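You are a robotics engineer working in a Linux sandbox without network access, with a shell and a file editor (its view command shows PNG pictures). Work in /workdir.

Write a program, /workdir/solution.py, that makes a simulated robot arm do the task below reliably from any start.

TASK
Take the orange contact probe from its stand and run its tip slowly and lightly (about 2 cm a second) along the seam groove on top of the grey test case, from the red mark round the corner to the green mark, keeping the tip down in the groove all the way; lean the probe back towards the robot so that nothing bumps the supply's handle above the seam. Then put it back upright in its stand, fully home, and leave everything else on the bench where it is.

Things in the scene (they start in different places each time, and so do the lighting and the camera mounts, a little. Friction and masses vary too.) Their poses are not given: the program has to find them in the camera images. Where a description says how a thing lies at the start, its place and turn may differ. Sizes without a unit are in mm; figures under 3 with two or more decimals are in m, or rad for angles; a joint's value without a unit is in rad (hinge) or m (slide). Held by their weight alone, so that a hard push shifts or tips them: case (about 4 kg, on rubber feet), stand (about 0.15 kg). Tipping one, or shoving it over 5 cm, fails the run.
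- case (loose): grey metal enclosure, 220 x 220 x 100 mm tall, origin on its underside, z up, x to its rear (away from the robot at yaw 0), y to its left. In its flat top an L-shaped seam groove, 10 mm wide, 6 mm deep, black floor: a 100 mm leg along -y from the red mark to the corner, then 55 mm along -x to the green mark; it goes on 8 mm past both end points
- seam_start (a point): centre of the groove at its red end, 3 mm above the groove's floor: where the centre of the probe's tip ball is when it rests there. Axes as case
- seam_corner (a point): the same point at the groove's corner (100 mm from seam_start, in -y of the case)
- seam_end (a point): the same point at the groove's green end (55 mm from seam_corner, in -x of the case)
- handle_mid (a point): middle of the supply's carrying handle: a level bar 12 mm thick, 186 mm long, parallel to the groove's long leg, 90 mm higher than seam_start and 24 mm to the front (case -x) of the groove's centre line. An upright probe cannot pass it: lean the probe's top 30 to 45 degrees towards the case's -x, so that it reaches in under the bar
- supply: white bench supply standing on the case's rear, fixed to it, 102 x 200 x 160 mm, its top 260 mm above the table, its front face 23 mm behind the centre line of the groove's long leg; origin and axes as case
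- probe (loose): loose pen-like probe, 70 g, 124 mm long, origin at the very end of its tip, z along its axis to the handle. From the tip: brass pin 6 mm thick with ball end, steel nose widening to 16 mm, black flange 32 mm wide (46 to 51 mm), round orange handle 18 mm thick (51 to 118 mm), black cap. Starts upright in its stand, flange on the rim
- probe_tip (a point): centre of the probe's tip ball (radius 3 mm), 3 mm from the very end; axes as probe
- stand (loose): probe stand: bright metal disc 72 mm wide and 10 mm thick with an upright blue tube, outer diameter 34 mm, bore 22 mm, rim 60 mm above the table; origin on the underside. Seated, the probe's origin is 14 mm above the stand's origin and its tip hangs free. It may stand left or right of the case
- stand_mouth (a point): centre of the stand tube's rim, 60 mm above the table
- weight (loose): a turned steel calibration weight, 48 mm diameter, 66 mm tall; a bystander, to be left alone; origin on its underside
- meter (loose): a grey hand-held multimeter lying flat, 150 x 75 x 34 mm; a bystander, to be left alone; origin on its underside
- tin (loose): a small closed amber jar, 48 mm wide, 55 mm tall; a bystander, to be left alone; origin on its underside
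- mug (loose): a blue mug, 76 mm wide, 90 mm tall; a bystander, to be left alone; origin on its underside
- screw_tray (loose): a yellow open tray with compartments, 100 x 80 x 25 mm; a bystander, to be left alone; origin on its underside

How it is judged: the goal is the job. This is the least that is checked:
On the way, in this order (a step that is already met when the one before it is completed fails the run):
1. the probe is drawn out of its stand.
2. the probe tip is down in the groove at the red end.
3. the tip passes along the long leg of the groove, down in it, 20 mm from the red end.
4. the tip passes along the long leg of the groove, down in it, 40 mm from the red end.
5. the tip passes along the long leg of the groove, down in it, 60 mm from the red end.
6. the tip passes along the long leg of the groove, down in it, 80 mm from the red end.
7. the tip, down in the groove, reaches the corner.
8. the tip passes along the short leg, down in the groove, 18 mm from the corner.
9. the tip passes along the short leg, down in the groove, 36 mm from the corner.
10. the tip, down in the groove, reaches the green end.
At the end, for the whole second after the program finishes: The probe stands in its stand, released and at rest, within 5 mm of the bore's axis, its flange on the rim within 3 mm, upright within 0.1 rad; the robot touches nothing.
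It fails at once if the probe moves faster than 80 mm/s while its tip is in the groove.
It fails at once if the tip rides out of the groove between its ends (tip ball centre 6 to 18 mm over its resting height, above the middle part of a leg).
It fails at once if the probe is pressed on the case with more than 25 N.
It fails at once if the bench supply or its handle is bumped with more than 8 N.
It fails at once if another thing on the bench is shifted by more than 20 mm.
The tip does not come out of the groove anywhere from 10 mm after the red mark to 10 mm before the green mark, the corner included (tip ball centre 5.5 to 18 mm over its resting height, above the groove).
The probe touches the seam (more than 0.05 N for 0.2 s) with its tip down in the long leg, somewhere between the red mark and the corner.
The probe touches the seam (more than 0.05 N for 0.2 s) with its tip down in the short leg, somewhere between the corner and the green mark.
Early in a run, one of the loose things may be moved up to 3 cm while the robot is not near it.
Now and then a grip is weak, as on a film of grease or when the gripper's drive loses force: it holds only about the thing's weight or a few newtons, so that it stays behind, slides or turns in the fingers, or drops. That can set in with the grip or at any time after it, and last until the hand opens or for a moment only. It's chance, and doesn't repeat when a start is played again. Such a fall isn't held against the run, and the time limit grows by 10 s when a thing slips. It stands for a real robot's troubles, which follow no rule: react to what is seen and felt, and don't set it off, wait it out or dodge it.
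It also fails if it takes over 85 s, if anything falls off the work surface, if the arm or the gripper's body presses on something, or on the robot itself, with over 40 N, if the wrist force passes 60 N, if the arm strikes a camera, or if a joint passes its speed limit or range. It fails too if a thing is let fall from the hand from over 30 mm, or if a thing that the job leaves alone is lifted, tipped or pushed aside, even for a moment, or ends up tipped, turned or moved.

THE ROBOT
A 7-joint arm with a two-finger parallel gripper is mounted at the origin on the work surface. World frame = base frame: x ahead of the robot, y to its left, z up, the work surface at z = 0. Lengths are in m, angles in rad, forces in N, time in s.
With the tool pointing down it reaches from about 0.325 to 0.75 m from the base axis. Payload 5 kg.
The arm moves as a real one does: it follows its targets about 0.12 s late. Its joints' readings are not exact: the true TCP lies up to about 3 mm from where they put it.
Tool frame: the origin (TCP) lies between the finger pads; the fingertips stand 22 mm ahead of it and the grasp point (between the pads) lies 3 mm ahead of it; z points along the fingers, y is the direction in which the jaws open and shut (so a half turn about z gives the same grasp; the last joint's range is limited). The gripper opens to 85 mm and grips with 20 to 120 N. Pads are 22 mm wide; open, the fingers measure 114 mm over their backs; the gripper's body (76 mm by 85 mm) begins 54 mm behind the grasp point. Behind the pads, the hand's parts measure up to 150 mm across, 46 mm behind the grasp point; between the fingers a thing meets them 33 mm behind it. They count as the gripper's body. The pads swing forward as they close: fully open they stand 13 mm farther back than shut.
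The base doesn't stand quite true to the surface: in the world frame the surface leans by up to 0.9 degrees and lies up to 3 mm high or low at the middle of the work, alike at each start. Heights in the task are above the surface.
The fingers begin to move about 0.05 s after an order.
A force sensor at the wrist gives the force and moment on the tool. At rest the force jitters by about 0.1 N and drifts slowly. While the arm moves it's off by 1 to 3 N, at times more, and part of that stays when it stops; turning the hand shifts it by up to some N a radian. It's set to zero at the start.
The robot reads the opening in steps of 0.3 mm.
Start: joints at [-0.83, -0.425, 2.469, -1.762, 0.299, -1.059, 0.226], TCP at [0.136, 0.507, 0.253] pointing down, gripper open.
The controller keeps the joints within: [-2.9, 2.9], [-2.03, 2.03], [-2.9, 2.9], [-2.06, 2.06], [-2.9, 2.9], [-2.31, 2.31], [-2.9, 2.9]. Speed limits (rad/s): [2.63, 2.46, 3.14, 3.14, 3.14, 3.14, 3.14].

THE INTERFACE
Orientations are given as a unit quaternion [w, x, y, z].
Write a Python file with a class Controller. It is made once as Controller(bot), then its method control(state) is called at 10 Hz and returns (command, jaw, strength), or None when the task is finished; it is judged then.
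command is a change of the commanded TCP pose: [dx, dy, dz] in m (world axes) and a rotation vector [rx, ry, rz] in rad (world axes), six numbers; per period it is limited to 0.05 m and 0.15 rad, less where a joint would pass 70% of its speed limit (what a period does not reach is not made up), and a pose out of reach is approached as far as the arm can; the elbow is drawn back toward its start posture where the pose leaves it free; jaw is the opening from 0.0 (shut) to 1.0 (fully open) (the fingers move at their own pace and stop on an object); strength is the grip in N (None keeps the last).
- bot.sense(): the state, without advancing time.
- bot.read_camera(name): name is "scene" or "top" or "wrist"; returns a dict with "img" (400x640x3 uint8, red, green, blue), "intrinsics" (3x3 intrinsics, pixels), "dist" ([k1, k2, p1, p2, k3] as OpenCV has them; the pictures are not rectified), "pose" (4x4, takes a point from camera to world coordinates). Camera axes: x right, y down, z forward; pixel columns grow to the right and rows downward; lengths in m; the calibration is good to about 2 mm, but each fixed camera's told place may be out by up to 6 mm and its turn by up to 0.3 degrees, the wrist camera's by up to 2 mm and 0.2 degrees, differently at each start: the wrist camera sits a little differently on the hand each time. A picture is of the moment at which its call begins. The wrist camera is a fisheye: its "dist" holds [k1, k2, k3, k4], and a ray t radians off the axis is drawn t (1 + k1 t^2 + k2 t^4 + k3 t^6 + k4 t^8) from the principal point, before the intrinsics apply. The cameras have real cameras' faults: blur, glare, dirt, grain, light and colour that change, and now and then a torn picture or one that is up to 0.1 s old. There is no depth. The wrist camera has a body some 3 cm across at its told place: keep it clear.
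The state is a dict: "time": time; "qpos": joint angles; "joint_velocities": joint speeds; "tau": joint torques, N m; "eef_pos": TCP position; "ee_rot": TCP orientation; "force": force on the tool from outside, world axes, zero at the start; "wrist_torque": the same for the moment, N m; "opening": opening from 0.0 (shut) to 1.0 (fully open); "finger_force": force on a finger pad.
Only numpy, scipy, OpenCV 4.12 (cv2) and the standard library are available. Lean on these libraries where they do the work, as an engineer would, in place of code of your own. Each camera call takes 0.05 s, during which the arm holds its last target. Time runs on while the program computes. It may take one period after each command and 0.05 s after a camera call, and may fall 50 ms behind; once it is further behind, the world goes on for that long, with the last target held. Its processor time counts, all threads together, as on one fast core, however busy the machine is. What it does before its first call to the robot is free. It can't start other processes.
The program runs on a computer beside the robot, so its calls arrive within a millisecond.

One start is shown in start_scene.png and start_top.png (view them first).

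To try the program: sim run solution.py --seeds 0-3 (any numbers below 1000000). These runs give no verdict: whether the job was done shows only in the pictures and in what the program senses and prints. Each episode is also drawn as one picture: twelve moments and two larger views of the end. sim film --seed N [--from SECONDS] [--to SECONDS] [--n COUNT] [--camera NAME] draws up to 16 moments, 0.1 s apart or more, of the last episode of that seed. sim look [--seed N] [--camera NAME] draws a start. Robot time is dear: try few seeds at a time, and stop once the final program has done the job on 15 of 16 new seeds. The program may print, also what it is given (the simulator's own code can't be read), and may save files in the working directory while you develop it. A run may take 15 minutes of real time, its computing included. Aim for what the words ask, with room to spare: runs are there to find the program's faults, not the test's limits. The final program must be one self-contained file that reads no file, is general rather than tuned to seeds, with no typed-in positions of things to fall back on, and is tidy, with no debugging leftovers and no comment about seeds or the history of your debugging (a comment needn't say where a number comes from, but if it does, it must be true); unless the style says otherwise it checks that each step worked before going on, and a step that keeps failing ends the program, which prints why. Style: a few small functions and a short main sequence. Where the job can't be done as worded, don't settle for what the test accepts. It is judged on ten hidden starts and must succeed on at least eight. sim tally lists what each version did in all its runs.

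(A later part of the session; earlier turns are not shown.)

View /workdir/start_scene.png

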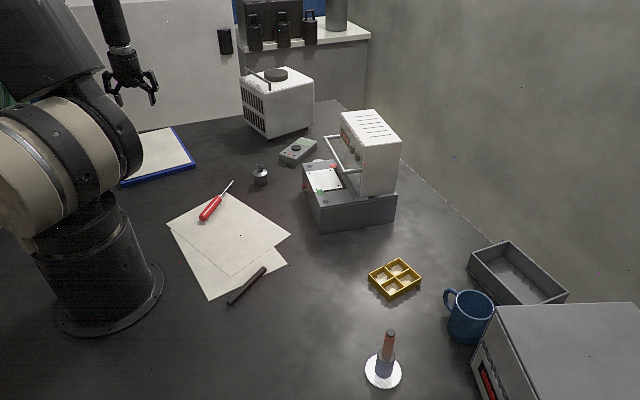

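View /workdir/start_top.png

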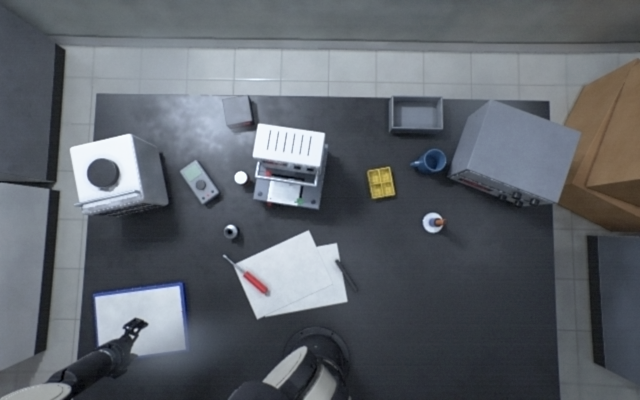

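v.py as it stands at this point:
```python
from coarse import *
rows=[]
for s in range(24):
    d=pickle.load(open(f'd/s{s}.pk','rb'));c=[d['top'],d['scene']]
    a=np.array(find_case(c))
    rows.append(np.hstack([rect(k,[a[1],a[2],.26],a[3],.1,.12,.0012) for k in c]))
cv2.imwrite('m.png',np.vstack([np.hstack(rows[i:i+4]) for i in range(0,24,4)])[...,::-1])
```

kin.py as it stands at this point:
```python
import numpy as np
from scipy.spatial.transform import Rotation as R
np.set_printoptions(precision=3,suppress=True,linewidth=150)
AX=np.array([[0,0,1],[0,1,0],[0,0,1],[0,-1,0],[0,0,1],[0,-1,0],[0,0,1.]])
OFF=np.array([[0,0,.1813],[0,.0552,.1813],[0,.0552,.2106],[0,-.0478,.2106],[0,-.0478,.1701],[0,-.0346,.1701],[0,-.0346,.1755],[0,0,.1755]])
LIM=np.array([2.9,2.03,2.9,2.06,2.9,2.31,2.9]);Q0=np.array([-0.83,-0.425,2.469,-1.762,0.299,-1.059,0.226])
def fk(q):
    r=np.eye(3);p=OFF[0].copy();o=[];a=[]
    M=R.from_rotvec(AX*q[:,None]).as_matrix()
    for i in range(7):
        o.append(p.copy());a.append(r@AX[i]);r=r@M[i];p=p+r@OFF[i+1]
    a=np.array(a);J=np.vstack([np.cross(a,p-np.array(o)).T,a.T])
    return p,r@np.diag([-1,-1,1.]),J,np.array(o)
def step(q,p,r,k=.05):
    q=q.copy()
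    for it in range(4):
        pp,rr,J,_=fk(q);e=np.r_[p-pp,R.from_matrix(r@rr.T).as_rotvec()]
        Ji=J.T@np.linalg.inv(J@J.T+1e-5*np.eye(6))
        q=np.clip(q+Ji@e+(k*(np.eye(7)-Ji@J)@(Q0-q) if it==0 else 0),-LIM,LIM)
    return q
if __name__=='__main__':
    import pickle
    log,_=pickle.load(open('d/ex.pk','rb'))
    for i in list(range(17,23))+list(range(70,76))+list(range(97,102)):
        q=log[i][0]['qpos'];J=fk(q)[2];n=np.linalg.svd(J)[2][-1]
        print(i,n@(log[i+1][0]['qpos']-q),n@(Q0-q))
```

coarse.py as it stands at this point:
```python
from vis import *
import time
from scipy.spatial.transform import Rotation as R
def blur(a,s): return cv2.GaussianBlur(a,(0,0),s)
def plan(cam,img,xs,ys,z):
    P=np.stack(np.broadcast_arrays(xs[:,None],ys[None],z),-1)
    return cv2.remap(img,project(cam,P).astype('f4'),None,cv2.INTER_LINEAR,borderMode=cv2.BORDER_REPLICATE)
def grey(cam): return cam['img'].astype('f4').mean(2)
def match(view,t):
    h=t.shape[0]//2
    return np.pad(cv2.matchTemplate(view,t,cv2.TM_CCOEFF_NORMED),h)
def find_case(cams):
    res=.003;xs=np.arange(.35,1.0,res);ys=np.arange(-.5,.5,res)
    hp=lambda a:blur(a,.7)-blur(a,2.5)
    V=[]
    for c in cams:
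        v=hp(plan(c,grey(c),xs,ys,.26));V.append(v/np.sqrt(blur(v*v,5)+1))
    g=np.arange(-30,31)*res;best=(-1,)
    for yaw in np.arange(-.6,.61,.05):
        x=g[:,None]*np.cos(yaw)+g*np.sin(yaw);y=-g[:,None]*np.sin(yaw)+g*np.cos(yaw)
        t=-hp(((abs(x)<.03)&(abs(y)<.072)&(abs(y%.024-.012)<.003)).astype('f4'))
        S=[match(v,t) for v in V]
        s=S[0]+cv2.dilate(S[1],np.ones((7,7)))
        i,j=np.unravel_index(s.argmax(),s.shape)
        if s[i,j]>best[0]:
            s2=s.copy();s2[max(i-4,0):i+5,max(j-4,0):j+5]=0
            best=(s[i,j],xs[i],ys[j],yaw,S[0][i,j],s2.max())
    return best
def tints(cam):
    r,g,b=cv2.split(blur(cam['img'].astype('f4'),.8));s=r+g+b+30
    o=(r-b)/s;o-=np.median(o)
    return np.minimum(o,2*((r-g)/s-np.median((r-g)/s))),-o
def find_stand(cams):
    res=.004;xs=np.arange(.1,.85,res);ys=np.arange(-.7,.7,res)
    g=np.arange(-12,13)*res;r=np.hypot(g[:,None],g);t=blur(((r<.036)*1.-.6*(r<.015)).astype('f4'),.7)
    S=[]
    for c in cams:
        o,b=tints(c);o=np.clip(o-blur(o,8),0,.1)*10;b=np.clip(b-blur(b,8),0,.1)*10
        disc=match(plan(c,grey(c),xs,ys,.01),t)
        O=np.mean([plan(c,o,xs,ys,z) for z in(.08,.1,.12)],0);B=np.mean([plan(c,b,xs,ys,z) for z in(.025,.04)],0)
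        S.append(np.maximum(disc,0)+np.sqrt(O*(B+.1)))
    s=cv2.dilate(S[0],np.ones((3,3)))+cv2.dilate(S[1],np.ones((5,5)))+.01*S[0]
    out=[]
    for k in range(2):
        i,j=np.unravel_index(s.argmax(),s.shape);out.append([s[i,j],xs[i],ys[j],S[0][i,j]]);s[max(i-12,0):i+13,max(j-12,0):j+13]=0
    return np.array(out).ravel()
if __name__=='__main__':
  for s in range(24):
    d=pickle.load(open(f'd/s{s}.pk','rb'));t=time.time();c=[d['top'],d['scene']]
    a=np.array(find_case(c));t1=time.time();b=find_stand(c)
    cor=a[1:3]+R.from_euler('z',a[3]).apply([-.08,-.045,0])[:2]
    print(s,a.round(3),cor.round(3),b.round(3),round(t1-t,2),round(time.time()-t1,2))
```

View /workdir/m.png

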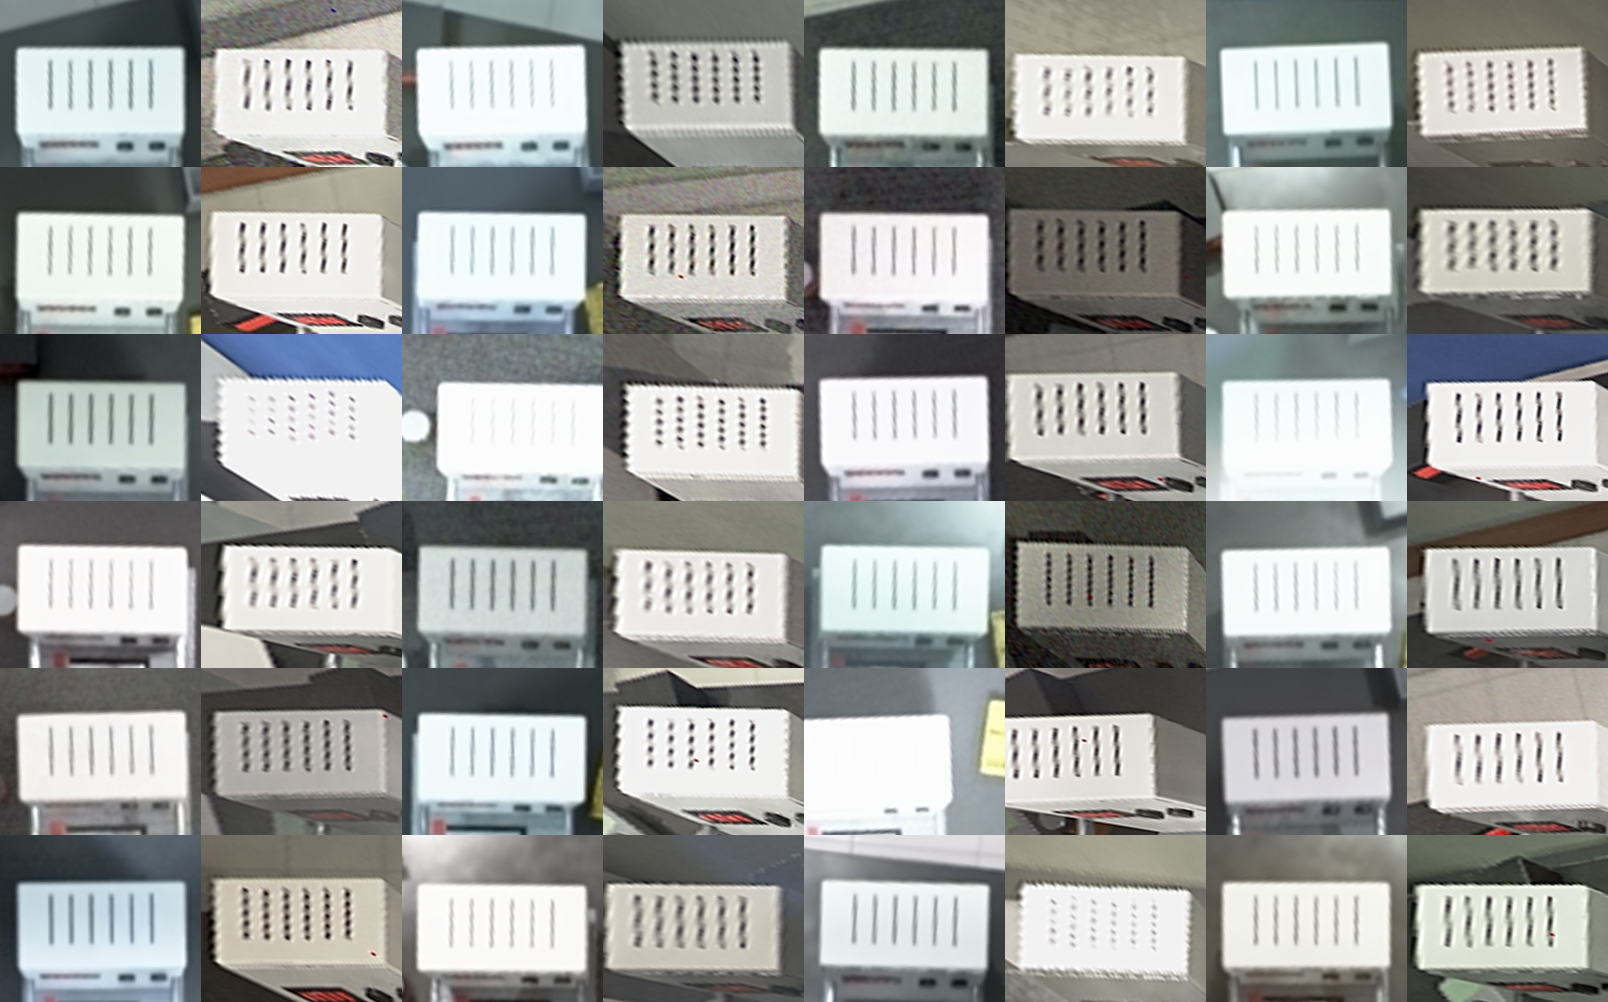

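```bash
cd /workdir; cat > ks.py <<'E'
from kin import *
from scipy.ndimage import uniform_filter1d
def ori(h,l): return (R.from_euler('ZYX',[h,-l,np.pi])).as_matrix()
def path(ps,v=.3,w=1.2):
    ps=np.array(ps,float);c=ps.copy();c[:,0]=np.hypot(ps[:,0],ps[:,1]);c[:,1]=np.arctan2(ps[:,1],ps[:,0])
    d=np.diff(c,axis=0);d[:,1]*=.55
    T=np.r_[0,np.cumsum(np.maximum(np.linalg.norm(d[:,:3],axis=1)/v,np.linalg.norm(d[:,3:],axis=1)/w))]
    t=np.arange(-.2,T[-1]+.3,.1);o=np.array([np.interp(t,T,k) for k in c.T]).T;o=uniform_filter1d(o,5,0,mode='nearest')
    o[:,:2]=o[:,:1]*np.c_[np.cos(o[:,1]),np.sin(o[:,1])];return o
B=np.radians(33)
def hand(tip,h,lean):
    d=np.array([np.cos(h)*np.sin(lean),np.sin(h)*np.sin(lean),-np.cos(lean)]);return np.r_[tip-.1*d,h,lean-B]
for rel in (2.1,):
 for st in [(.43,-.18),(.48,-.45),(.57,-.42),(.44,-.38),(.56,-.28),(.42,.42),(.63,.3),(.58,.39),(.46,.25),(.54,.22)]:
  for cs in [(.52,-.14,-.25),(.52,.07,.25),(.71,.08,.25),(.71,-.14,-.25)]:
    h=np.arctan2(st[1],st[0])+rel*np.sign(st[1]);L=np.radians(36)
    C=lambda x,y,z:np.r_[cs[:2],.097]+R.from_euler('z',cs[2]).apply([x,y,z])
    g=hand(np.r_[st,.017],h,0);up=np.array([0,0,1,0,0]);look=g+.08*up+.06*np.array([np.cos(h),np.sin(h),0,0,0])
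    S=lambda *a:hand(C(*a),cs[2],L)
    sg=np.sign(st[1]);via=hand(C(-.09,.05+sg*.17,.11),h/2,L/2)
    v0=np.r_[.48*np.cos(h-rel*sg-0.15*sg*sg*sg*sg*-1),.48*np.sin(h-rel*sg+.15),.3,(h+h-rel*sg)/2,-.3]
    legs=[[v0,look],[g+.06*up],[g],[g+.12*up],[via,S(-.055,.07,.11)],[S(-.06,.1,.03),S(-.01,.1,.015)],[S(0,.1,0)],[S(0,0,0)],[S(-.055,0,0)],[S(-.065,0,.1),via,g+.15*up,g+.07*up],[g]]
    cur=np.array([.136,.507,.253,1.308,0]);q=Q0.copy();Q=[q];E=[];z=[];n=0
    for l in legs:
        for p in list(path([cur]+l))+[l[-1]]*8:
            q=step(q,p[:3],ori(*p[3:]),.03);Q.append(q);f=fk(q);E.append(np.linalg.norm(f[0]-p[:3]));z.append(f[3][3,2])
        cur=l[-1]
    Q=np.array(Q);print(st,cs,(LIM-abs(Q).max(0)).round(2),abs(np.diff(Q,axis=0)).max(0).round(2)*10,round(max(E),4),round(min(z),2),len(Q))
E
python3 ks.py
```

```text
(0.43, -0.18) (0.52, -0.14, -0.25) [0.   1.27 0.43 0.   1.25 0.82 1.76] [1.5 0.5 1.6 0.6 0.8 0.7 1. ] 0.1113 0.69 252
(0.43, -0.18) (0.52, 0.07, 0.25) [0.   1.27 0.43 0.   1.25 0.82 1.75] [1.1 0.5 1.2 0.6 0.8 0.6 1.1] 0.1158 0.69 260
(0.43, -0.18) (0.71, 0.08, 0.25) [0.   1.12 0.35 0.   1.25 0.68 1.65] [0.7 0.5 0.8 1.1 0.8 0.6 1. ] 0.0536 0.65 259
(0.43, -0.18) (0.71, -0.14, -0.25) [0.   1.11 0.4  0.   1.25 0.67 1.7 ] [0.7 0.5 0.8 1.1 0.8 0.7 0.9] 0.0531 0.64 251
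(0.48, -0.45) (0.52, -0.14, -0.25) [0.   0.72 0.43 0.   1.05 0.75 1.62] [1.  0.5 1.3 0.4 0.9 0.7 1. ] 0.2444 0.51 264
(0.48, -0.45) (0.52, 0.07, 0.25) [0.   0.72 0.43 0.   1.05 0.8  1.56] [0.9 0.5 1.2 0.4 0.9 0.6 1.1] 0.2444 0.51 276
(0.48, -0.45) (0.71, 0.08, 0.25) [0.   0.72 0.36 0.3  1.05 0.67 1.47] [0.7 0.5 0.4 0.7 0.9 0.6 1. ] 0.2444 0.51 273
(0.48, -0.45) (0.71, -0.14, -0.25) [0.   0.72 0.42 0.3  1.05 0.62 1.59] [0.7 0.5 0.4 0.7 0.9 0.7 0.9] 0.2444 0.51 263
(0.57, -0.42) (0.52, -0.14, -0.25) [0.   0.7  0.43 0.   1.06 0.7  1.51] [1.  0.6 1.2 0.7 1.  0.7 1. ] 0.2258 0.51 260
(0.57, -0.42) (0.52, 0.07, 0.25) [0.   0.7  0.43 0.   1.06 0.79 1.48] [1.  0.6 1.2 0.5 1.  0.6 1.1] 0.2258 0.51 271
(0.57, -0.42) (0.71, 0.08, 0.25) [0.   0.7  0.36 0.3  1.06 0.65 1.42] [0.9 0.6 0.5 0.6 1.  0.6 1. ] 0.2258 0.51 267
(0.57, -0.42) (0.71, -0.14, -0.25) [0.   0.7  0.42 0.3  1.06 0.59 1.49] [0.9 0.6 0.4 0.7 1.  0.7 0.9] 0.2258 0.51 259
(0.44, -0.38) (0.52, -0.14, -0.25) [0.   0.78 0.43 0.   1.07 0.82 1.68] [1.  0.6 1.4 0.4 0.9 0.7 1. ] 0.1738 0.54 263
(0.44, -0.38) (0.52, 0.07, 0.25) [0.   0.78 0.43 0.   1.07 0.82 1.62] [0.9 0.6 1.2 0.4 0.9 0.6 1.1] 0.1738 0.54 272
(0.44, -0.38) (0.71, 0.08, 0.25) [0.   0.78 0.35 0.18 1.07 0.69 1.53] [0.7 0.6 0.4 0.7 0.9 0.6 1. ] 0.1738 0.54 271
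(0.44, -0.38) (0.71, -0.14, -0.25) [0.   0.78 0.42 0.18 1.07 0.64 1.66] [0.7 0.6 0.4 0.8 0.9 0.7 0.9] 0.1738 0.54 262
(0.56, -0.28) (0.52, -0.14, -0.25) [0.   0.87 0.43 0.   1.18 0.79 1.59] [1.2 0.4 1.4 0.4 0.8 0.7 1. ] 0.1105 0.57 253
(0.56, -0.28) (0.52, 0.07, 0.25) [0.   0.87 0.43 0.   1.18 0.82 1.56] [1.  0.4 1.2 0.4 0.8 0.6 1.1] 0.1157 0.57 262
(0.56, -0.28) (0.71, 0.08, 0.25) [0.   0.87 0.35 0.3  1.18 0.68 1.47] [0.7 0.4 0.3 0.7 0.8 0.6 1. ] 0.0824 0.57 261
(0.56, -0.28) (0.71, -0.14, -0.25) [0.   0.87 0.41 0.3  1.18 0.62 1.56] [0.7 0.4 0.3 0.8 0.8 0.7 0.9] 0.0824 0.57 252
(0.42, 0.42) (0.52, -0.14, -0.25) [0.66 1.26 0.13 0.   2.06 0.92 1.83] [1.  0.5 1.4 0.6 0.7 0.8 1. ] 0.1104 0.68 246
(0.42, 0.42) (0.52, 0.07, 0.25) [1.1  1.23 0.13 0.   1.96 0.92 1.75] [1.5 0.6 2.2 0.6 0.7 0.8 1. ] 0.1158 0.67 237
(0.42, 0.42) (0.71, 0.08, 0.25) [0.6  1.19 0.06 0.   2.32 0.76 1.82] [0.6 0.5 0.3 0.9 0.7 0.8 1. ] 0.0089 0.66 236
(0.42, 0.42) (0.71, -0.14, -0.25) [0.32 1.1  0.05 0.   2.31 0.68 1.72] [0.9 0.5 0.4 0.9 0.7 0.8 1. ] 0.0089 0.64 246
(0.63, 0.3) (0.52, -0.14, -0.25) [0.66 1.09 0.18 0.   2.06 0.91 1.61] [1.  0.4 1.4 0.4 0.6 0.7 0.8] 0.1105 0.63 244
(0.63, 0.3) (0.52, 0.07, 0.25) [1.1  1.07 0.18 0.   1.96 0.91 1.56] [1.4 0.7 2.3 0.6 0.7 0.8 1. ] 0.1158 0.62 236
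(0.63, 0.3) (0.71, 0.08, 0.25) [0.6  1.09 0.15 0.3  2.36 0.7  1.61] [0.6 0.4 0.4 0.8 0.6 0.9 0.8] 0.0 0.63 235
(0.63, 0.3) (0.71, -0.14, -0.25) [0.32 1.09 0.15 0.3  2.32 0.64 1.61] [0.6 0.4 0.4 0.9 0.6 0.8 0.8] 0.0 0.63 243
(0.58, 0.39) (0.52, -0.14, -0.25) [0.66 1.09 0.16 0.   2.06 0.91 1.62] [1.  0.4 1.4 0.4 0.6 0.7 0.9] 0.1105 0.63 245
(0.58, 0.39) (0.52, 0.07, 0.25) [1.1  1.08 0.16 0.   1.96 0.91 1.57] [1.2 0.6 2.1 0.5 0.7 0.7 0.9] 0.1158 0.62 237
(0.58, 0.39) (0.71, 0.08, 0.25) [0.6  1.1  0.13 0.3  2.36 0.72 1.62] [0.6 0.4 0.4 0.7 0.6 0.8 0.9] 0.0 0.63 236
(0.58, 0.39) (0.71, -0.14, -0.25) [0.32 1.1  0.13 0.3  2.32 0.66 1.61] [0.7 0.4 0.4 0.8 0.6 0.7 0.9] 0.0 0.63 244
(0.46, 0.25) (0.52, -0.14, -0.25) [0.66 1.37 0.   0.   2.06 0.92 1.95] [1.2 0.5 1.6 0.9 0.7 0.8 0.9] 0.1478 0.72 246
(0.46, 0.25) (0.52, 0.07, 0.25) [0.79 1.49 0.   0.   2.18 0.9  2.01] [0.8 1.1 1.  0.9 0.8 0.8 1.8] 0.1672 0.73 238
(0.46, 0.25) (0.71, 0.08, 0.25) [0.6  1.19 0.   0.   2.18 0.74 1.99] [0.6 0.6 0.6 1.1 0.8 0.8 0.7] 0.1478 0.66 237
(0.46, 0.25) (0.71, -0.14, -0.25) [0.32 1.11 0.   0.   2.18 0.65 1.87] [0.9 0.6 0.6 1.3 0.8 0.8 0.8] 0.1478 0.64 245
(0.54, 0.22) (0.52, -0.14, -0.25) [0.66 1.24 0.18 0.   2.06 0.92 1.82] [1.  0.6 1.4 0.7 0.7 0.8 0.7] 0.1105 0.68 246
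(0.54, 0.22) (0.52, 0.07, 0.25) [1.1  1.2  0.18 0.   1.96 0.92 1.73] [1.6 0.7 2.1 0.7 0.8 0.9 0.9] 0.1158 0.66 238
(0.54, 0.22) (0.71, 0.08, 0.25) [0.6  1.19 0.16 0.   2.35 0.72 1.84] [0.6 0.6 0.4 1.1 0.8 0.9 0.8] 0.0371 0.66 237
(0.54, 0.22) (0.71, -0.14, -0.25) [0.32 1.09 0.15 0.   2.32 0.64 1.77] [0.8 0.6 0.4 1.2 0.8 0.8 0.8] 0.0371 0.63 245
```

```bash
cd /workdir; python3 - <<'E'
s=open('kin.py').read()
a=s.index('def step');b=s.index("if __name__")
s=s[:a]+'''def step(q,p,r,k=.05):
    q=q.copy()
    for it in range(4):
        pp,rr,J,_=fk(q);e=np.r_[p-pp,R.from_matrix(r@rr.T).as_rotvec()]
        free=np.ones(7)
        for _ in range(3):
            Jf=J*free;Ji=Jf.T@np.linalg.inv(Jf@Jf.T+1e-4*np.eye(6))
            dq=Ji@e+(k*(np.eye(7)-Ji@Jf)@((Q0-q)*free) if it==0 else 0)
            bad=(abs(q+dq)>LIM+1e-9)&(abs(q)>=LIM-1e-9)
            if not bad.any():break
            free[bad]=0
        q=np.clip(q+dq,-LIM,LIM)
    return q
'''+s[b:]
open('kin.py','w').write(s)
s=open('ks.py').read()
s=s.replace("    for l in legs:\n","    W=[]\n    for l in legs:\n        W.append(9)\n").replace("z.append(f[3][3,2])","z.append(f[3][3,2]);W[-1]=min(W[-1],2.06-abs(q[3]))").replace("len(Q))","np.round(W,2))")
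s=s.replace("via=hand(C(-.09,.05+sg*.17,.11),h/2,L/2)","via=hand(C(-.05,.05+sg*.2,.14),h/2,L/2)").replace(".48*np.cos",".5*np.cos").replace(".48*np.sin",".5*np.sin").replace("(h+h-rel*sg)/2,-.3]","h-rel*sg*.7,-.2]")
open('ks.py','w').write(s)
E
python3 ks.py
```

```text
(0.43, -0.18) (0.52, -0.14, -0.25) [0.   0.34 0.43 0.   0.85 0.   1.9 ] [1.8 5.3 3.7 0.8 3.  6.  2.5] 0.027 0.36 [0.   0.   0.   0.   0.   0.   0.05 0.   0.   0.   0.  ]
(0.43, -0.18) (0.52, 0.07, 0.25) [0.   0.34 0.43 0.   0.85 0.   1.7 ] [1.8 5.  3.7 0.7 3.  5.7 2.5] 0.027 0.36 [0.   0.   0.   0.   0.   0.   0.01 0.   0.   0.   0.  ]
(0.43, -0.18) (0.71, 0.08, 0.25) [0.   0.34 0.37 0.   0.85 0.   1.58] [2.1 6.3 4.1 1.7 3.5 7.2 3.3] 0.027 0.36 [0.   0.   0.   0.   0.   0.52 0.64 0.67 0.46 0.   0.  ]
(0.43, -0.18) (0.71, -0.14, -0.25) [0.   0.34 0.04 0.   0.85 0.   1.82] [ 2.   6.1 14.4  3.  12.9  7.   4.8] 0.0855 0.36 [0.   0.   0.   0.   0.   0.63 0.78 0.74 0.5  0.   0.  ]
(0.48, -0.45) (0.52, -0.14, -0.25) [0.   0.   0.07 0.   0.89 0.   0.  ] [12.1 36.6 18.3  7.1 32.   9.9 17.4] 0.5853 0.16 [0.   0.18 0.12 0.12 0.   0.   0.   0.   0.   0.   0.32]
(0.48, -0.45) (0.52, 0.07, 0.25) [0.   0.   0.07 0.   0.89 0.   0.  ] [12.1 36.6 18.3  7.1 32.   9.9 17.4] 0.5853 0.16 [0.   0.18 0.12 0.12 0.   0.   0.   0.   0.   0.   0.35]
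(0.48, -0.45) (0.71, 0.08, 0.25) [0.   0.   0.07 0.   0.89 0.   0.  ] [12.1 36.6 18.3  7.1 32.   9.9 17.4] 0.5853 0.16 [0.   0.18 0.12 0.12 0.31 0.28 0.41 0.44 0.26 0.26 0.45]
(0.48, -0.45) (0.71, -0.14, -0.25) [0.   0.   0.07 0.   0.89 0.   0.  ] [12.1 36.6 18.3  7.1 32.   9.9 17.4] 0.5853 0.16 [0.   0.18 0.12 0.12 0.31 0.4  0.55 0.53 0.31 0.31 0.45]
(0.57, -0.42) (0.52, -0.14, -0.25) [0.   0.66 0.   0.   0.   0.   0.  ] [ 0.8  8.6 15.8 21.8 14.5  7.4 40.5] 0.8808 0.46 [0. 0. 0. 0. 0. 0. 0. 0. 0. 0. 0.]
(0.57, -0.42) (0.52, 0.07, 0.25) [0.  0.6 0.  0.  0.  0.  0. ] [ 1.9  8.6 15.8 21.8 14.5  7.4 40.5] 0.8808 0.43 [0. 0. 0. 0. 0. 0. 0. 0. 0. 0. 0.]
(0.57, -0.42) (0.71, 0.08, 0.25) [0. 0. 0. 0. 0. 0. 0.] [ 2.6  8.6 15.8 21.8 14.5  7.4 40.5] 0.8808 0.19 [0.   0.   0.   0.   0.   0.   0.   0.   0.   0.   0.27]
(0.57, -0.42) (0.71, -0.14, -0.25) [0.   0.64 0.   0.   0.   0.   0.  ] [ 0.8  8.6 15.8 21.8 14.5  7.4 40.5] 0.8808 0.45 [0. 0. 0. 0. 0. 0. 0. 0. 0. 0. 0.]
(0.44, -0.38) (0.52, -0.14, -0.25) [0.   0.64 0.   0.   1.49 0.59 0.63] [10.1  8.7 15.3  2.4 11.3  8.9  7.2] 0.4223 0.49 [0.   0.06 0.14 0.17 0.   0.   0.05 0.   0.   0.   0.14]
(0.44, -0.38) (0.52, 0.07, 0.25) [0.   0.39 0.18 0.   1.37 0.43 0.  ] [ 7.9  8.7  7.9  2.8 17.4  7.  15.4] 0.2651 0.38 [0.   0.06 0.14 0.17 0.   0.   0.01 0.   0.   0.   0.13]
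(0.44, -0.38) (0.71, 0.08, 0.25) [0.   1.13 0.41 0.   1.84 0.32 0.63] [ 7.9  8.7  5.4  2.4 11.3  2.   6. ] 0.1649 0.59 [0.   0.06 0.14 0.17 0.26 0.31 0.42 0.45 0.26 0.24 0.2 ]
(0.44, -0.38) (0.71, -0.14, -0.25) [0.   1.16 0.41 0.   1.84 0.33 0.63] [ 7.9  8.7  5.4  2.4 11.3  2.   6. ] 0.1649 0.6 [0.   0.06 0.14 0.17 0.26 0.43 0.57 0.54 0.31 0.23 0.2 ]
(0.56, -0.28) (0.52, -0.14, -0.25) [0. 0. 0. 0. 0. 0. 0.] [44.1 40.6 24.9 28.5 38.1 46.2 40.3] 1.2036 0.14 [0.   0.   0.   0.   0.   0.61 0.67 0.65 0.48 0.48 0.84]
(0.56, -0.28) (0.52, 0.07, 0.25) [0. 0. 0. 0. 0. 0. 0.] [44.1 40.6 24.9 27.1 38.1 46.2 40.3] 1.2036 0.14 [0.   0.   0.   0.   0.   0.53 0.59 0.6  0.45 0.45 0.84]
(0.56, -0.28) (0.71, 0.08, 0.25) [0. 0. 0. 0. 0. 0. 0.] [44.1 40.6 24.9 14.8 38.1 46.2 40.3] 1.2036 0.14 [0.   0.   0.   0.   0.   0.   1.2  1.2  1.21 0.41 0.39]
(0.56, -0.28) (0.71, -0.14, -0.25) [0. 0. 0. 0. 0. 0. 0.] [44.1 40.6 24.9  3.5 38.1 46.2 40.3] 1.2036 0.14 [0.   0.   0.   0.   0.   1.28 1.4  1.35 1.11 0.88 0.84]
(0.42, 0.42) (0.52, -0.14, -0.25) [0.62 0.64 0.03 0.   1.49 0.77 1.59] [0.9 2.5 1.9 0.8 1.9 2.7 2.1] 0.0001 0.49 [0.02 0.02 0.   0.   0.01 0.   0.05 0.   0.   0.   0.  ]
(0.42, 0.42) (0.52, 0.07, 0.25) [0.85 0.39 0.03 0.   1.37 0.43 1.29] [1.6 2.5 2.2 0.8 1.8 3.1 2. ] 0.0001 0.38 [0.02 0.02 0.   0.   0.   0.   0.01 0.   0.   0.   0.  ]
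(0.42, 0.42) (0.71, 0.08, 0.25) [0.6  1.12 0.03 0.   2.26 0.57 1.82] [0.7 0.5 0.6 1.1 0.7 0.8 0.8] 0.0001 0.64 [0.02 0.02 0.   0.   0.09 0.51 0.64 0.67 0.46 0.04 0.  ]
(0.42, 0.42) (0.71, -0.14, -0.25) [0.32 0.88 0.03 0.   2.26 0.33 1.69] [1.1 0.6 0.8 1.6 0.7 1.  1. ] 0.0001 0.55 [0.02 0.02 0.   0.   0.09 0.63 0.78 0.74 0.5  0.03 0.  ]
(0.63, 0.3) (0.52, -0.14, -0.25) [0.62 0.64 0.18 0.   1.49 0.77 1.45] [0.9 2.5 1.9 0.6 1.9 2.7 2.1] 0.0 0.49 [0.3  0.4  0.41 0.41 0.01 0.   0.05 0.   0.   0.   0.41]
(0.63, 0.3) (0.52, 0.07, 0.25) [0.85 0.39 0.18 0.   1.37 0.43 1.25] [1.4 2.5 2.2 0.8 1.8 3.1 2. ] 0.0 0.38 [0.3  0.4  0.41 0.41 0.   0.   0.01 0.   0.   0.   0.41]
(0.63, 0.3) (0.71, 0.08, 0.25) [0.6  1.05 0.18 0.3  2.38 0.49 1.61] [0.6 0.5 0.4 1.1 0.7 1.1 1. ] 0.0 0.62 [0.3  0.4  0.41 0.41 0.49 0.51 0.64 0.67 0.46 0.45 0.41]
(0.63, 0.3) (0.71, -0.14, -0.25) [0.   0.12 0.   0.3  2.13 0.   1.6 ] [1.  1.2 2.4 2.6 3.2 1.7 1.9] 0.1357 0.25 [0.3  0.4  0.41 0.41 0.49 1.   0.98 0.98 0.97 0.8  0.78]
(0.58, 0.39) (0.52, -0.14, -0.25) [0.62 0.64 0.16 0.   1.49 0.77 1.47] [0.9 2.5 1.9 0.5 1.9 2.7 2.1] 0.0 0.49 [0.3  0.41 0.41 0.41 0.01 0.   0.05 0.   0.   0.   0.41]
(0.58, 0.39) (0.52, 0.07, 0.25) [0.85 0.39 0.16 0.   1.37 0.43 1.26] [1.3 2.5 2.1 0.7 1.8 3.1 2. ] 0.0 0.38 [0.3  0.41 0.41 0.41 0.   0.   0.01 0.   0.   0.   0.42]
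(0.58, 0.39) (0.71, 0.08, 0.25) [0.6  1.07 0.15 0.3  2.37 0.51 1.62] [0.6 0.4 0.4 1.  0.6 1.  0.9] 0.0 0.62 [0.3  0.41 0.41 0.41 0.5  0.51 0.64 0.67 0.46 0.45 0.41]
(0.58, 0.39) (0.71, -0.14, -0.25) [0.31 0.83 0.   0.3  2.36 0.2  1.59] [1.  0.8 1.7 2.4 1.4 1.5 1.1] 0.0045 0.53 [0.3  0.41 0.41 0.41 0.5  0.63 0.77 0.74 0.5  0.45 0.41]
(0.46, 0.25) (0.52, -0.14, -0.25) [0.62 0.64 0.   0.   1.49 0.77 0.61] [0.9 2.5 1.9 0.9 2.6 2.7 2.7] 0.0553 0.49 [0.   0.   0.   0.   0.   0.   0.05 0.   0.   0.   0.  ]
(0.46, 0.25) (0.52, 0.07, 0.25) [0.69 1.35 0.   0.   2.32 0.79 2.04] [3.5 2.1 3.4 1.  1.6 0.8 2.8] 0.0604 0.7 [0. 0. 0. 0. 0. 0. 0. 0. 0. 0. 0.]
(0.46, 0.25) (0.71, 0.08, 0.25) [0.6  1.13 0.   0.   2.32 0.55 1.95] [0.9 0.7 1.6 1.4 1.3 0.8 0.8] 0.0553 0.64 [0.   0.   0.   0.   0.   0.51 0.64 0.67 0.46 0.   0.  ]
(0.46, 0.25) (0.71, -0.14, -0.25) [0.31 0.83 0.   0.   2.32 0.22 1.77] [1.4 0.9 2.4 2.7 1.4 1.5 1.3] 0.0553 0.53 [0.   0.   0.   0.   0.   0.63 0.78 0.74 0.5  0.   0.  ]
(0.54, 0.22) (0.52, -0.14, -0.25) [0.62 0.64 0.   0.   1.49 0.77 1.55] [0.9 2.5 1.9 0.8 1.9 2.7 2.1] 0.0077 0.49 [0.   0.   0.   0.   0.01 0.   0.05 0.   0.   0.   0.  ]
(0.54, 0.22) (0.52, 0.07, 0.25) [0.85 0.39 0.   0.   1.37 0.43 1.28] [2.4 2.5 2.7 0.9 1.8 3.1 2. ] 0.0077 0.38 [0.   0.   0.   0.   0.   0.   0.01 0.   0.   0.   0.  ]
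(0.54, 0.22) (0.71, 0.08, 0.25) [0.6  1.1  0.   0.   2.25 0.52 1.85] [0.8 0.6 1.2 1.4 0.9 1.  0.9] 0.0077 0.64 [0.   0.   0.   0.   0.05 0.51 0.64 0.67 0.46 0.   0.  ]
(0.54, 0.22) (0.71, -0.14, -0.25) [0.   0.17 0.   0.   2.11 0.   1.57] [1.2 0.9 2.4 2.7 2.9 1.6 2. ] 0.1357 0.25 [0.   0.   0.   0.   0.05 1.   0.98 0.98 0.97 0.   0.  ]
```

```bash
cd /workdir; cat > km.py <<'E'
from kin import *
def ori(h,l): return (R.from_euler('ZYX',[h,-l,np.pi])).as_matrix()
for r in (.46,.5,.55,.6,.65,.7,.75):
    q=Q0.copy();out=[]
    for a in np.linspace(0,1,30):
        rr=.525+(r-.525)*a;q=step(q,np.array([rr*np.cos(1.308),rr*np.sin(1.308),.253-.2*a]),ori(1.308,0),.1)
    for az in np.arange(1.3,-1.01,-.02):
        for _ in range(2):q=step(q,np.array([r*np.cos(az),r*np.sin(az),.053]),ori(az,0),.1)
        if az<-.25 and abs(az*10-round(az*10))<.01 and round(az*10)%2==0: out.append(str(q[:4].round(2))+'%.3f'%np.linalg.norm(fk(q)[0]-[r*np.cos(az),r*np.sin(az),.053]))
    print(r,*out)
E
python3 km.py
```

```text
0.46 [-2.57 -0.8   2.55 -2.06]0.000 [-2.77 -0.8   2.55 -2.06]0.000 [-2.9  -0.96  2.33 -2.03]0.000 [ 2.9   2.03 -2.9   2.06]0.553
0.5 [-2.66 -0.8   2.63 -1.94]0.000 [-2.85 -0.81  2.61 -1.94]0.000 [-2.9  -1.3   1.99 -1.87]0.000 [-1.16  0.66  0.37 -1.9 ]0.000
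0.55 [-2.71 -0.88  2.6  -1.76]0.000 [-2.9  -0.9   2.57 -1.76]0.000 [-2.9  -1.64  1.63 -1.74]0.042 [-1.9   1.11  1.42 -1.67]0.000
0.6 [-2.77 -0.97  2.59 -1.57]0.000 [-2.9  -1.09  2.37 -1.55]0.000 [-0.99  2.03  2.9  -1.33]0.073 [-1.13  2.03  2.9  -1.21]0.038
0.65 [-2.84 -1.05  2.59 -1.36]0.000 [-2.9  -1.57  1.72 -1.31]0.022 [ 2.9   2.03  2.9  -2.06]0.779 [ 2.9   2.03  2.9  -2.06]0.755
0.7 [-2.9  -1.17  2.53 -1.12]0.000 [-2.9  -1.29  2.01 -1.22]0.076 [ 2.9   2.03 -2.88 -2.06]1.234 [ 2.9   2.03 -2.72 -2.06]1.164
0.75 [-2.9  -1.35  2.34 -0.84]0.041 [-2.9  -0.86  2.56 -0.97]0.437 [-2.9  -2.03  2.9   1.15]0.478 [-2.9  -2.03  2.9   1.12]0.602
```

```bash
cd /workdir; python3 - <<'E'
s=open('coarse.py').read()
s=s.replace("        S=[match(v,t) for v in V]\n        s=S[0]+cv2.dilate(S[1],np.ones((7,7)))","""        lid=blur(((abs(x+.006)<.051)&(abs(y)<.1)).astype('f4'),.7);lid=lid-blur(lid,4);lid*=x>-.05
        S=[match(v,t)+match(g_,lid)*.6 for v,g_ in zip(V,G)]
        s=blur(S[0],1.)+blur(S[1],1.)""").replace("V=[]","V=[];G=[]").replace("v=hp(plan(c,grey(c),xs,ys,.26));","G.append(plan(c,grey(c),xs,ys,.26));v=hp(G[-1]);G[-1]=G[-1]-blur(G[-1],4);").replace("np.arange(-30,31)","np.arange(-42,43)")
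open('coarse.py','w').write(s)
E
python3 coarse.py | cut -c1-70; python3 v.py
```

View /workdir/m.png

```text
0 [ 0.915  0.761 -0.077 -0.25   0.694  0.631] [ 0.672 -0.101] [ 3.074 
1 [0.964 0.773 0.136 0.2   0.633 0.626] [0.704 0.076] [ 2.827  0.48  -
2 [ 0.774  0.749  0.049 -0.2    0.42   0.528] [0.662 0.021] [ 3.242  0
3 [0.813 0.746 0.022 0.05  0.183 0.528] [ 0.668 -0.027] [ 3.069  0.568
4 [ 0.575  0.713 -0.092 -0.2    0.639  0.404] [ 0.626 -0.12 ] [ 3.286 
5 [ 1.049  0.68  -0.095 -0.1    0.781  0.706] [ 0.596 -0.132] [ 2.679 
6 [ 0.58   0.668  0.04  -0.05   0.515  0.524] [ 0.586 -0.001] [2.577 0
7 [ 0.932  0.737  0.115 -0.15   0.39   0.688] [0.651 0.082] [ 3.234  0
8 [0.942 0.725 0.115 0.15  0.773 0.67 ] [0.653 0.059] [ 3.341  0.424  
9 [ 0.489  0.65   0.109  0.15  -0.011  0.434] [0.578 0.053] [2.478 0.4
10 [ 0.586  0.737 -0.029 -0.2    0.662  0.546] [ 0.65  -0.057] [ 2.927
11 [ 1.039  0.665 -0.134 -0.25   0.823  0.757] [ 0.576 -0.158] [ 3.008
12 [ 0.972  0.638  0.1   -0.15   0.604  0.661] [0.552 0.067] [ 2.859  
13 [ 0.971  0.74   0.088 -0.1    0.584  0.667] [0.656 0.051] [ 2.517  
14 [ 0.845  0.668 -0.074  0.2    0.524  0.568] [ 0.599 -0.134] [3.246 
15 [ 1.042  0.704 -0.098 -0.25   0.664  0.734] [ 0.615 -0.122] [ 3.19 
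16 [ 0.862  0.626  0.031 -0.1    0.719  0.608] [ 0.542 -0.006] [ 2.858
17 [ 0.923  0.629 -0.08  -0.05   0.737  0.643] [ 0.547 -0.121] [ 2.93 
18 [ 0.832  0.611 -0.068 -0.2    0.4    0.624] [ 0.524 -0.096] [3.451 
19 [ 0.924  0.728 -0.08  -0.2    0.773  0.635] [ 0.641 -0.108] [3.391 
20 [0.816 0.704 0.028 0.    0.443 0.582] [ 0.624 -0.017] [2.762 0.536 
21 [ 0.556  0.68   0.118 -0.2    0.01   0.548] [0.593 0.09 ] [ 2.184  
22 [1.013 0.77  0.025 0.05  0.674 0.67 ] [ 0.692 -0.024] [ 2.83   0.52
23 [ 0.734  0.644 -0.014 -0.2    0.704  0.523] [ 0.557 -0.042] [ 2.859
```

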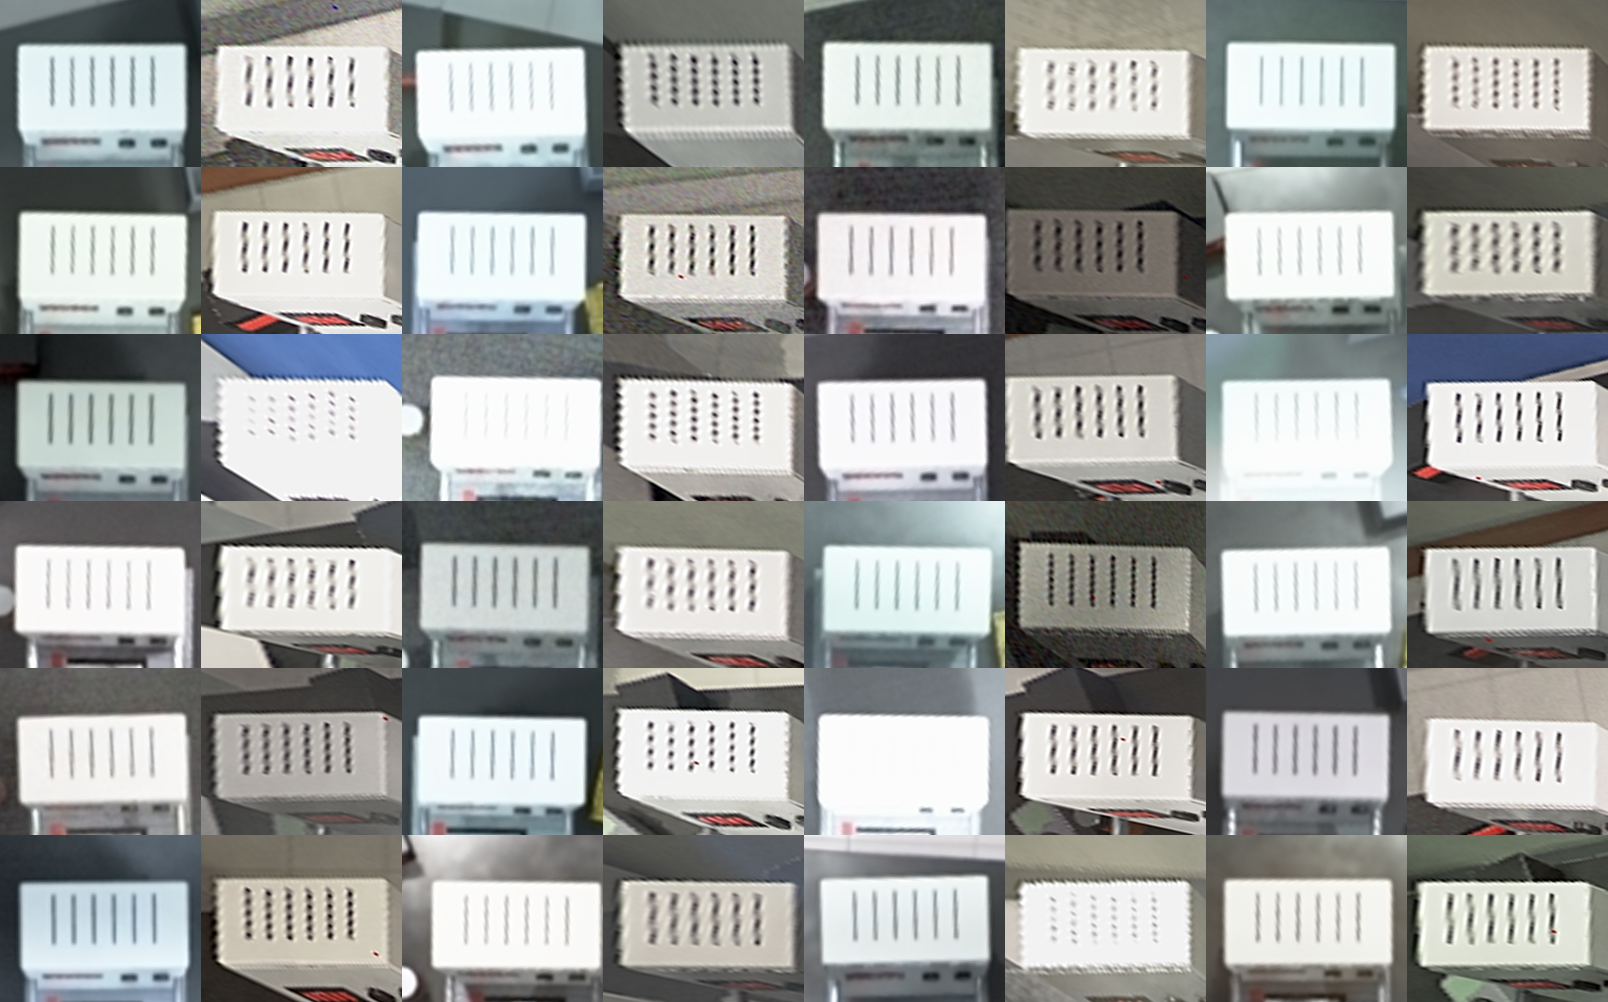

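```bash
cd /workdir; sed -i 's/s=blur(S\[0\],1.)+blur(S\[1\],1.)/s=sum(blur(cv2.dilate(a,np.ones((4,4)),anchor=(2,2)),1.) for a in S)/; s/np.ones((4,4)),anchor=(2,2)/np.ones((3,3))/' coarse.py
cat > mot.py <<'E'
from scipy.ndimage import uniform_filter1d
LEAN=np.radians(35)
def ori(h,l): return R.from_euler('ZYX',[h,-l,np.pi])
def path(ps,v=.3,w=1.1):
    ps=np.array(ps,float);c=ps.copy();c[:,0]=np.hypot(ps[:,0],ps[:,1]);c[:,1]=np.arctan2(ps[:,1],ps[:,0])
    d=np.diff(c,axis=0);d[:,1]*=.55
    T=np.r_[0,np.cumsum(np.maximum(np.linalg.norm(d[:,:3],axis=1)/v,np.linalg.norm(d[:,3:],axis=1)/w))]
    t=np.arange(-.1,T[-1]+.3,.1);o=np.array([np.interp(t,T,k) for k in c.T]).T;o=uniform_filter1d(o,5,0,mode='nearest')
    o[:,:2]=o[:,:1]*np.c_[np.cos(o[:,1]),np.sin(o[:,1])];return o
def hand(tip,h,lean):
    d=np.array([np.cos(h)*np.sin(lean),np.sin(h)*np.sin(lean),-np.cos(lean)]);return np.r_[tip-.1*d,h,lean-LEAN]
def heading(st,cs):
    h=np.arange(-2.6,2.9,.05);u=np.c_[np.cos(h),np.sin(h)]
    w=st[:2]+.2*u;r=np.linalg.norm(w,axis=1);az=np.arctan2(w[:,1],w[:,0])
    cost=np.maximum(.52-r,0)+np.maximum(r-.68,0)+.5*np.maximum(-.45-az,0)+np.maximum(w[:,1]-.45,0)+.004*abs(h-.5)
    for k in(.06,.13,.2):
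        p=R.from_euler('z',-cs[3]).apply(np.c_[st[:2]+k*u-cs[:2],0*h])[:,:2]
        cost+=np.maximum(.11-np.linalg.norm(np.maximum(abs(p-[.047,.045])-[.078,.1],0),axis=1),0)
    return h[cost.argmin()]
E
cat > ks.py <<'E'
from kin import *
from coarse import *
exec(open('mot.py').read())
np.set_printoptions(precision=2)
for s in range(24):
    d=pickle.load(open(f'd/s{s}.pk','rb'));c=[d['top'],d['scene']]
    a=np.array(find_case(c));st=find_stand(c)[1:3]
    cs=np.r_[a[1:3]+R.from_euler('z',a[3]).apply([-.08,-.045,0])[:2],.097,a[3]]
    h=heading(st,cs)
    C=lambda x,y,z:cs[:3]+R.from_euler('z',cs[3]).apply([x,y,z])
    g=hand(np.r_[st,.017],h,0);up=np.array([0,0,1,0,0]);look=g+.08*up+.05*np.array([np.cos(h),np.sin(h),0,0,0])
    S=lambda *a:hand(C(*a),cs[3],LEAN)
    cur=np.array([.136,.507,.253,1.308,0]);hi=look.copy();hi[2]=.33;c1=cur+.08*up
    pre=S(-.055,.07,.12);mid=(pre+g)/2;mid[2]=.34
    legs=[[c1,hi,look],[g+.06*up],[g],[g+.12*up],[mid,pre],[S(-.06,.1,.03),S(-.01,.1,.015)],[S(0,.1,0)],[S(0,0,0)],[S(-.055,0,0)],[S(-.06,0,.12),mid,g+.15*up,g+.07*up],[g]]
    q=Q0.copy();Q=[q];E=[];z=[];W=[];cl=[]
    for l in legs:
        W.append(9);cl.append(9)
        for p in list(path([cur]+l))+[l[-1]]*8:
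            Rm=ori(*p[3:]).as_matrix();q=step(q,p[:3],Rm,.03);Q.append(q);f=fk(q);E.append(np.linalg.norm(f[0]-p[:3]));z.append(f[3][3,2]);W[-1]=min(W[-1],2.06-abs(q[3]))
            P=p[:3]+np.array([[.057,0,.082],[0,0,.02],[0,.06,-.04],[0,-.06,-.04],[.04,0,-.05],[.0725,.023,-.12]])@Rm.T
            P=R.from_euler('z',-cs[3]).apply(P-cs[:3])
            cl[-1]=min(cl[-1],np.linalg.norm(np.maximum(abs(P-[.074,.045,.08])-[.051,.1,.083],0),axis=1).min(),np.linalg.norm(np.maximum(abs(P-[-.003,.045,.09])-[.027,.1,.006],0),axis=1).min())
        cur=l[-1]
    Q=np.array(Q);print(s,st,cs[:2],round(h,2),(LIM-abs(Q).max(0))[[0,1,2,3,5,6]],round(abs(np.diff(Q,axis=0)).max()*10,1),round(max(E),4),round(min(z),2),np.round(W,2)[[0,2,4,5,8,9]],np.array(cl)[[0,2,4,9]])
E
python3 ks.py
```

```text
0 [ 0.46 -0.27] [ 0.67 -0.1 ] 1.25 [0.38 1.14 0.26 0.06 0.69 1.95] 1.1 0.0 0.65 [0.14 0.06 0.15 0.56 0.41 0.08] [0.11 0.1  0.03 0.03]
1 [ 0.48 -0.45] [0.7  0.08] 1.0 [0.02 0.97 0.3  0.3  0.59 1.75] 0.8 0.0 0.59 [0.31 0.56 0.65 0.59 0.52 0.52] [0.07 0.39 0.03 0.03]
2 [ 0.56 -0.32] [0.66 0.02] 1.05 [0.21 0.93 0.27 0.3  0.53 1.87] 1.1 0.0 0.58 [0.31 0.69 0.6  0.56 0.35 0.35] [0.04 0.18 0.03 0.03]
3 [ 0.57 -0.42] [ 0.67 -0.03] 1.25 [0.09 0.94 0.28 0.3  0.57 1.64] 1.1 0.0 0.58 [0.31 0.64 0.5  0.43 0.36 0.36] [0.04 0.22 0.03 0.03]
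4 [ 0.51 -0.38] [ 0.63 -0.12] 1.75 [0.03 0.99 0.   0.   0.76 0.95] 3.2 0.0152 0.61 [0.   0.   0.03 0.35 0.23 0.  ] [0.04 0.12 0.03 0.03]
5 [0.52 0.25] [ 0.6  -0.13] 1.75 [0.45 1.   0.18 0.14 0.51 2.14] 1.0 0.0 0.6 [0.31 0.62 0.26 0.19 0.14 0.14] [0.28 0.24 0.03 0.03]
6 [0.63 0.3 ] [ 0.59 -0.  ] 2.3 [0.75 0.99 0.18 0.04 0.57 1.73] 1.1 0.0 0.59 [0.31 0.61 0.23 0.17 0.04 0.05] [0.17 0.13 0.03 0.03]
7 [ 0.44 -0.38] [0.65 0.08] 0.5 [0.   0.92 0.3  0.3  0.45 2.11] 0.9 0.0 0.57 [0.31 0.73 0.6  0.55 0.33 0.34] [0.05 0.37 0.03 0.03]
8 [0.42 0.42] [0.65 0.06] -0.5 [0.67 0.95 0.25 0.3  0.43 1.79] 0.9 0.0 0.58 [0.31 0.94 0.44 0.38 0.3  0.31] [0.13 0.16 0.03 0.03]
9 [0.49 0.39] [0.58 0.03] 2.85 [0.78 1.21 0.12 0.02 0.73 1.8 ] 1.3 0.0 0.67 [0.04 0.02 0.13 0.09 0.02 0.03] [0.23 0.19 0.03 0.03]
10 [ 0.52 -0.21] [ 0.65 -0.06] 1.6 [0.44 1.01 0.   0.   0.71 1.62] 1.8 0.0098 0.61 [0.   0.   0.05 0.46 0.3  0.  ] [0.06 0.08 0.03 0.03]
11 [0.44 0.45] [ 0.58 -0.16] -0.7 [0.44 0.96 0.26 0.09 0.49 1.66] 0.8 0.0 0.59 [0.31 0.91 0.23 0.17 0.09 0.09] [0.33 0.36 0.03 0.03]
12 [ 0.55 -0.32] [0.55 0.07] 1.0 [0.21 0.93 0.28 0.   0.52 1.91] 1.6 0.0 0.57 [0.31 0.7  0.23 0.18 0.   0.  ] [0.   0.22 0.03 0.02]
13 [ 0.43 -0.18] [0.66 0.05] 0.35 [0.31 1.01 0.29 0.3  0.43 2.46] 1.1 0.0 0.6 [0.31 0.55 0.56 0.51 0.33 0.33] [0.11 0.17 0.03 0.03]
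14 [0.58 0.39] [ 0.6  -0.13] -1.2 [0.37 0.94 0.28 0.1  0.52 1.43] 1.1 0.0 0.58 [0.31 0.95 0.19 0.1  0.18 0.18] [0.19 0.24 0.03 0.02]
15 [0.46 0.29] [ 0.62 -0.12] -0.4 [0.47 0.95 0.27 0.2  0.35 2.02] 1.0 0.0 0.58 [0.31 0.91 0.38 0.32 0.2  0.2 ] [0.18 0.2  0.03 0.03]
16 [ 0.55 -0.28] [ 0.54 -0.01] 0.6 [0.   0.76 0.21 0.   0.02 2.18] 2.1 0.0003 0.51 [0.31 1.07 0.11 0.03 0.   0.  ] [0.   0.15 0.03 0.02]
17 [0.49 0.31] [ 0.55 -0.12] -0.65 [0.55 0.94 0.27 0.   0.42 1.85] 2.1 0.0 0.58 [0.31 0.91 0.07 0.   0.   0.  ] [0.16 0.19 0.03 0.03]
18 [0.46 0.38] [ 0.52 -0.1 ] -0.6 [0.68 0.92 0.26 0.   0.44 1.78] 2.2 0.0 0.57 [0.31 0.94 0.05 0.   0.   0.  ] [0.22 0.24 0.03 0.03]
19 [0.56 0.32] [ 0.64 -0.11] -1.0 [0.45 0.94 0.28 0.27 0.48 1.61] 1.1 0.0 0.58 [0.31 0.95 0.44 0.39 0.27 0.28] [0.13 0.16 0.03 0.03]
20 [0.54 0.22] [ 0.62 -0.02] 1.6 [0.63 0.95 0.2  0.19 0.44 2.18] 1.0 0.0 0.58 [0.31 0.73 0.34 0.28 0.19 0.19] [0.15 0.11 0.03 0.03]
21 [0.54 0.31] [0.59 0.07] 2.4 [0.9  1.12 0.14 0.1  0.6  1.86] 1.2 0.0 0.64 [0.31 0.3  0.37 0.32 0.1  0.1 ] [0.14 0.1  0.03 0.03]
22 [0.52 0.24] [ 0.69 -0.02] 1.6 [0.47 0.95 0.19 0.3  0.43 2.2 ] 1.0 0.0 0.58 [0.31 0.74 0.6  0.53 0.45 0.46] [0.21 0.16 0.03 0.03]
23 [ 0.5  -0.28] [ 0.56 -0.04] 0.3 [0.   0.69 0.3  0.   0.06 2.31] 1.8 0.0156 0.49 [0.31 1.04 0.17 0.11 0.   0.  ] [0.   0.13 0.03 0.03]
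```

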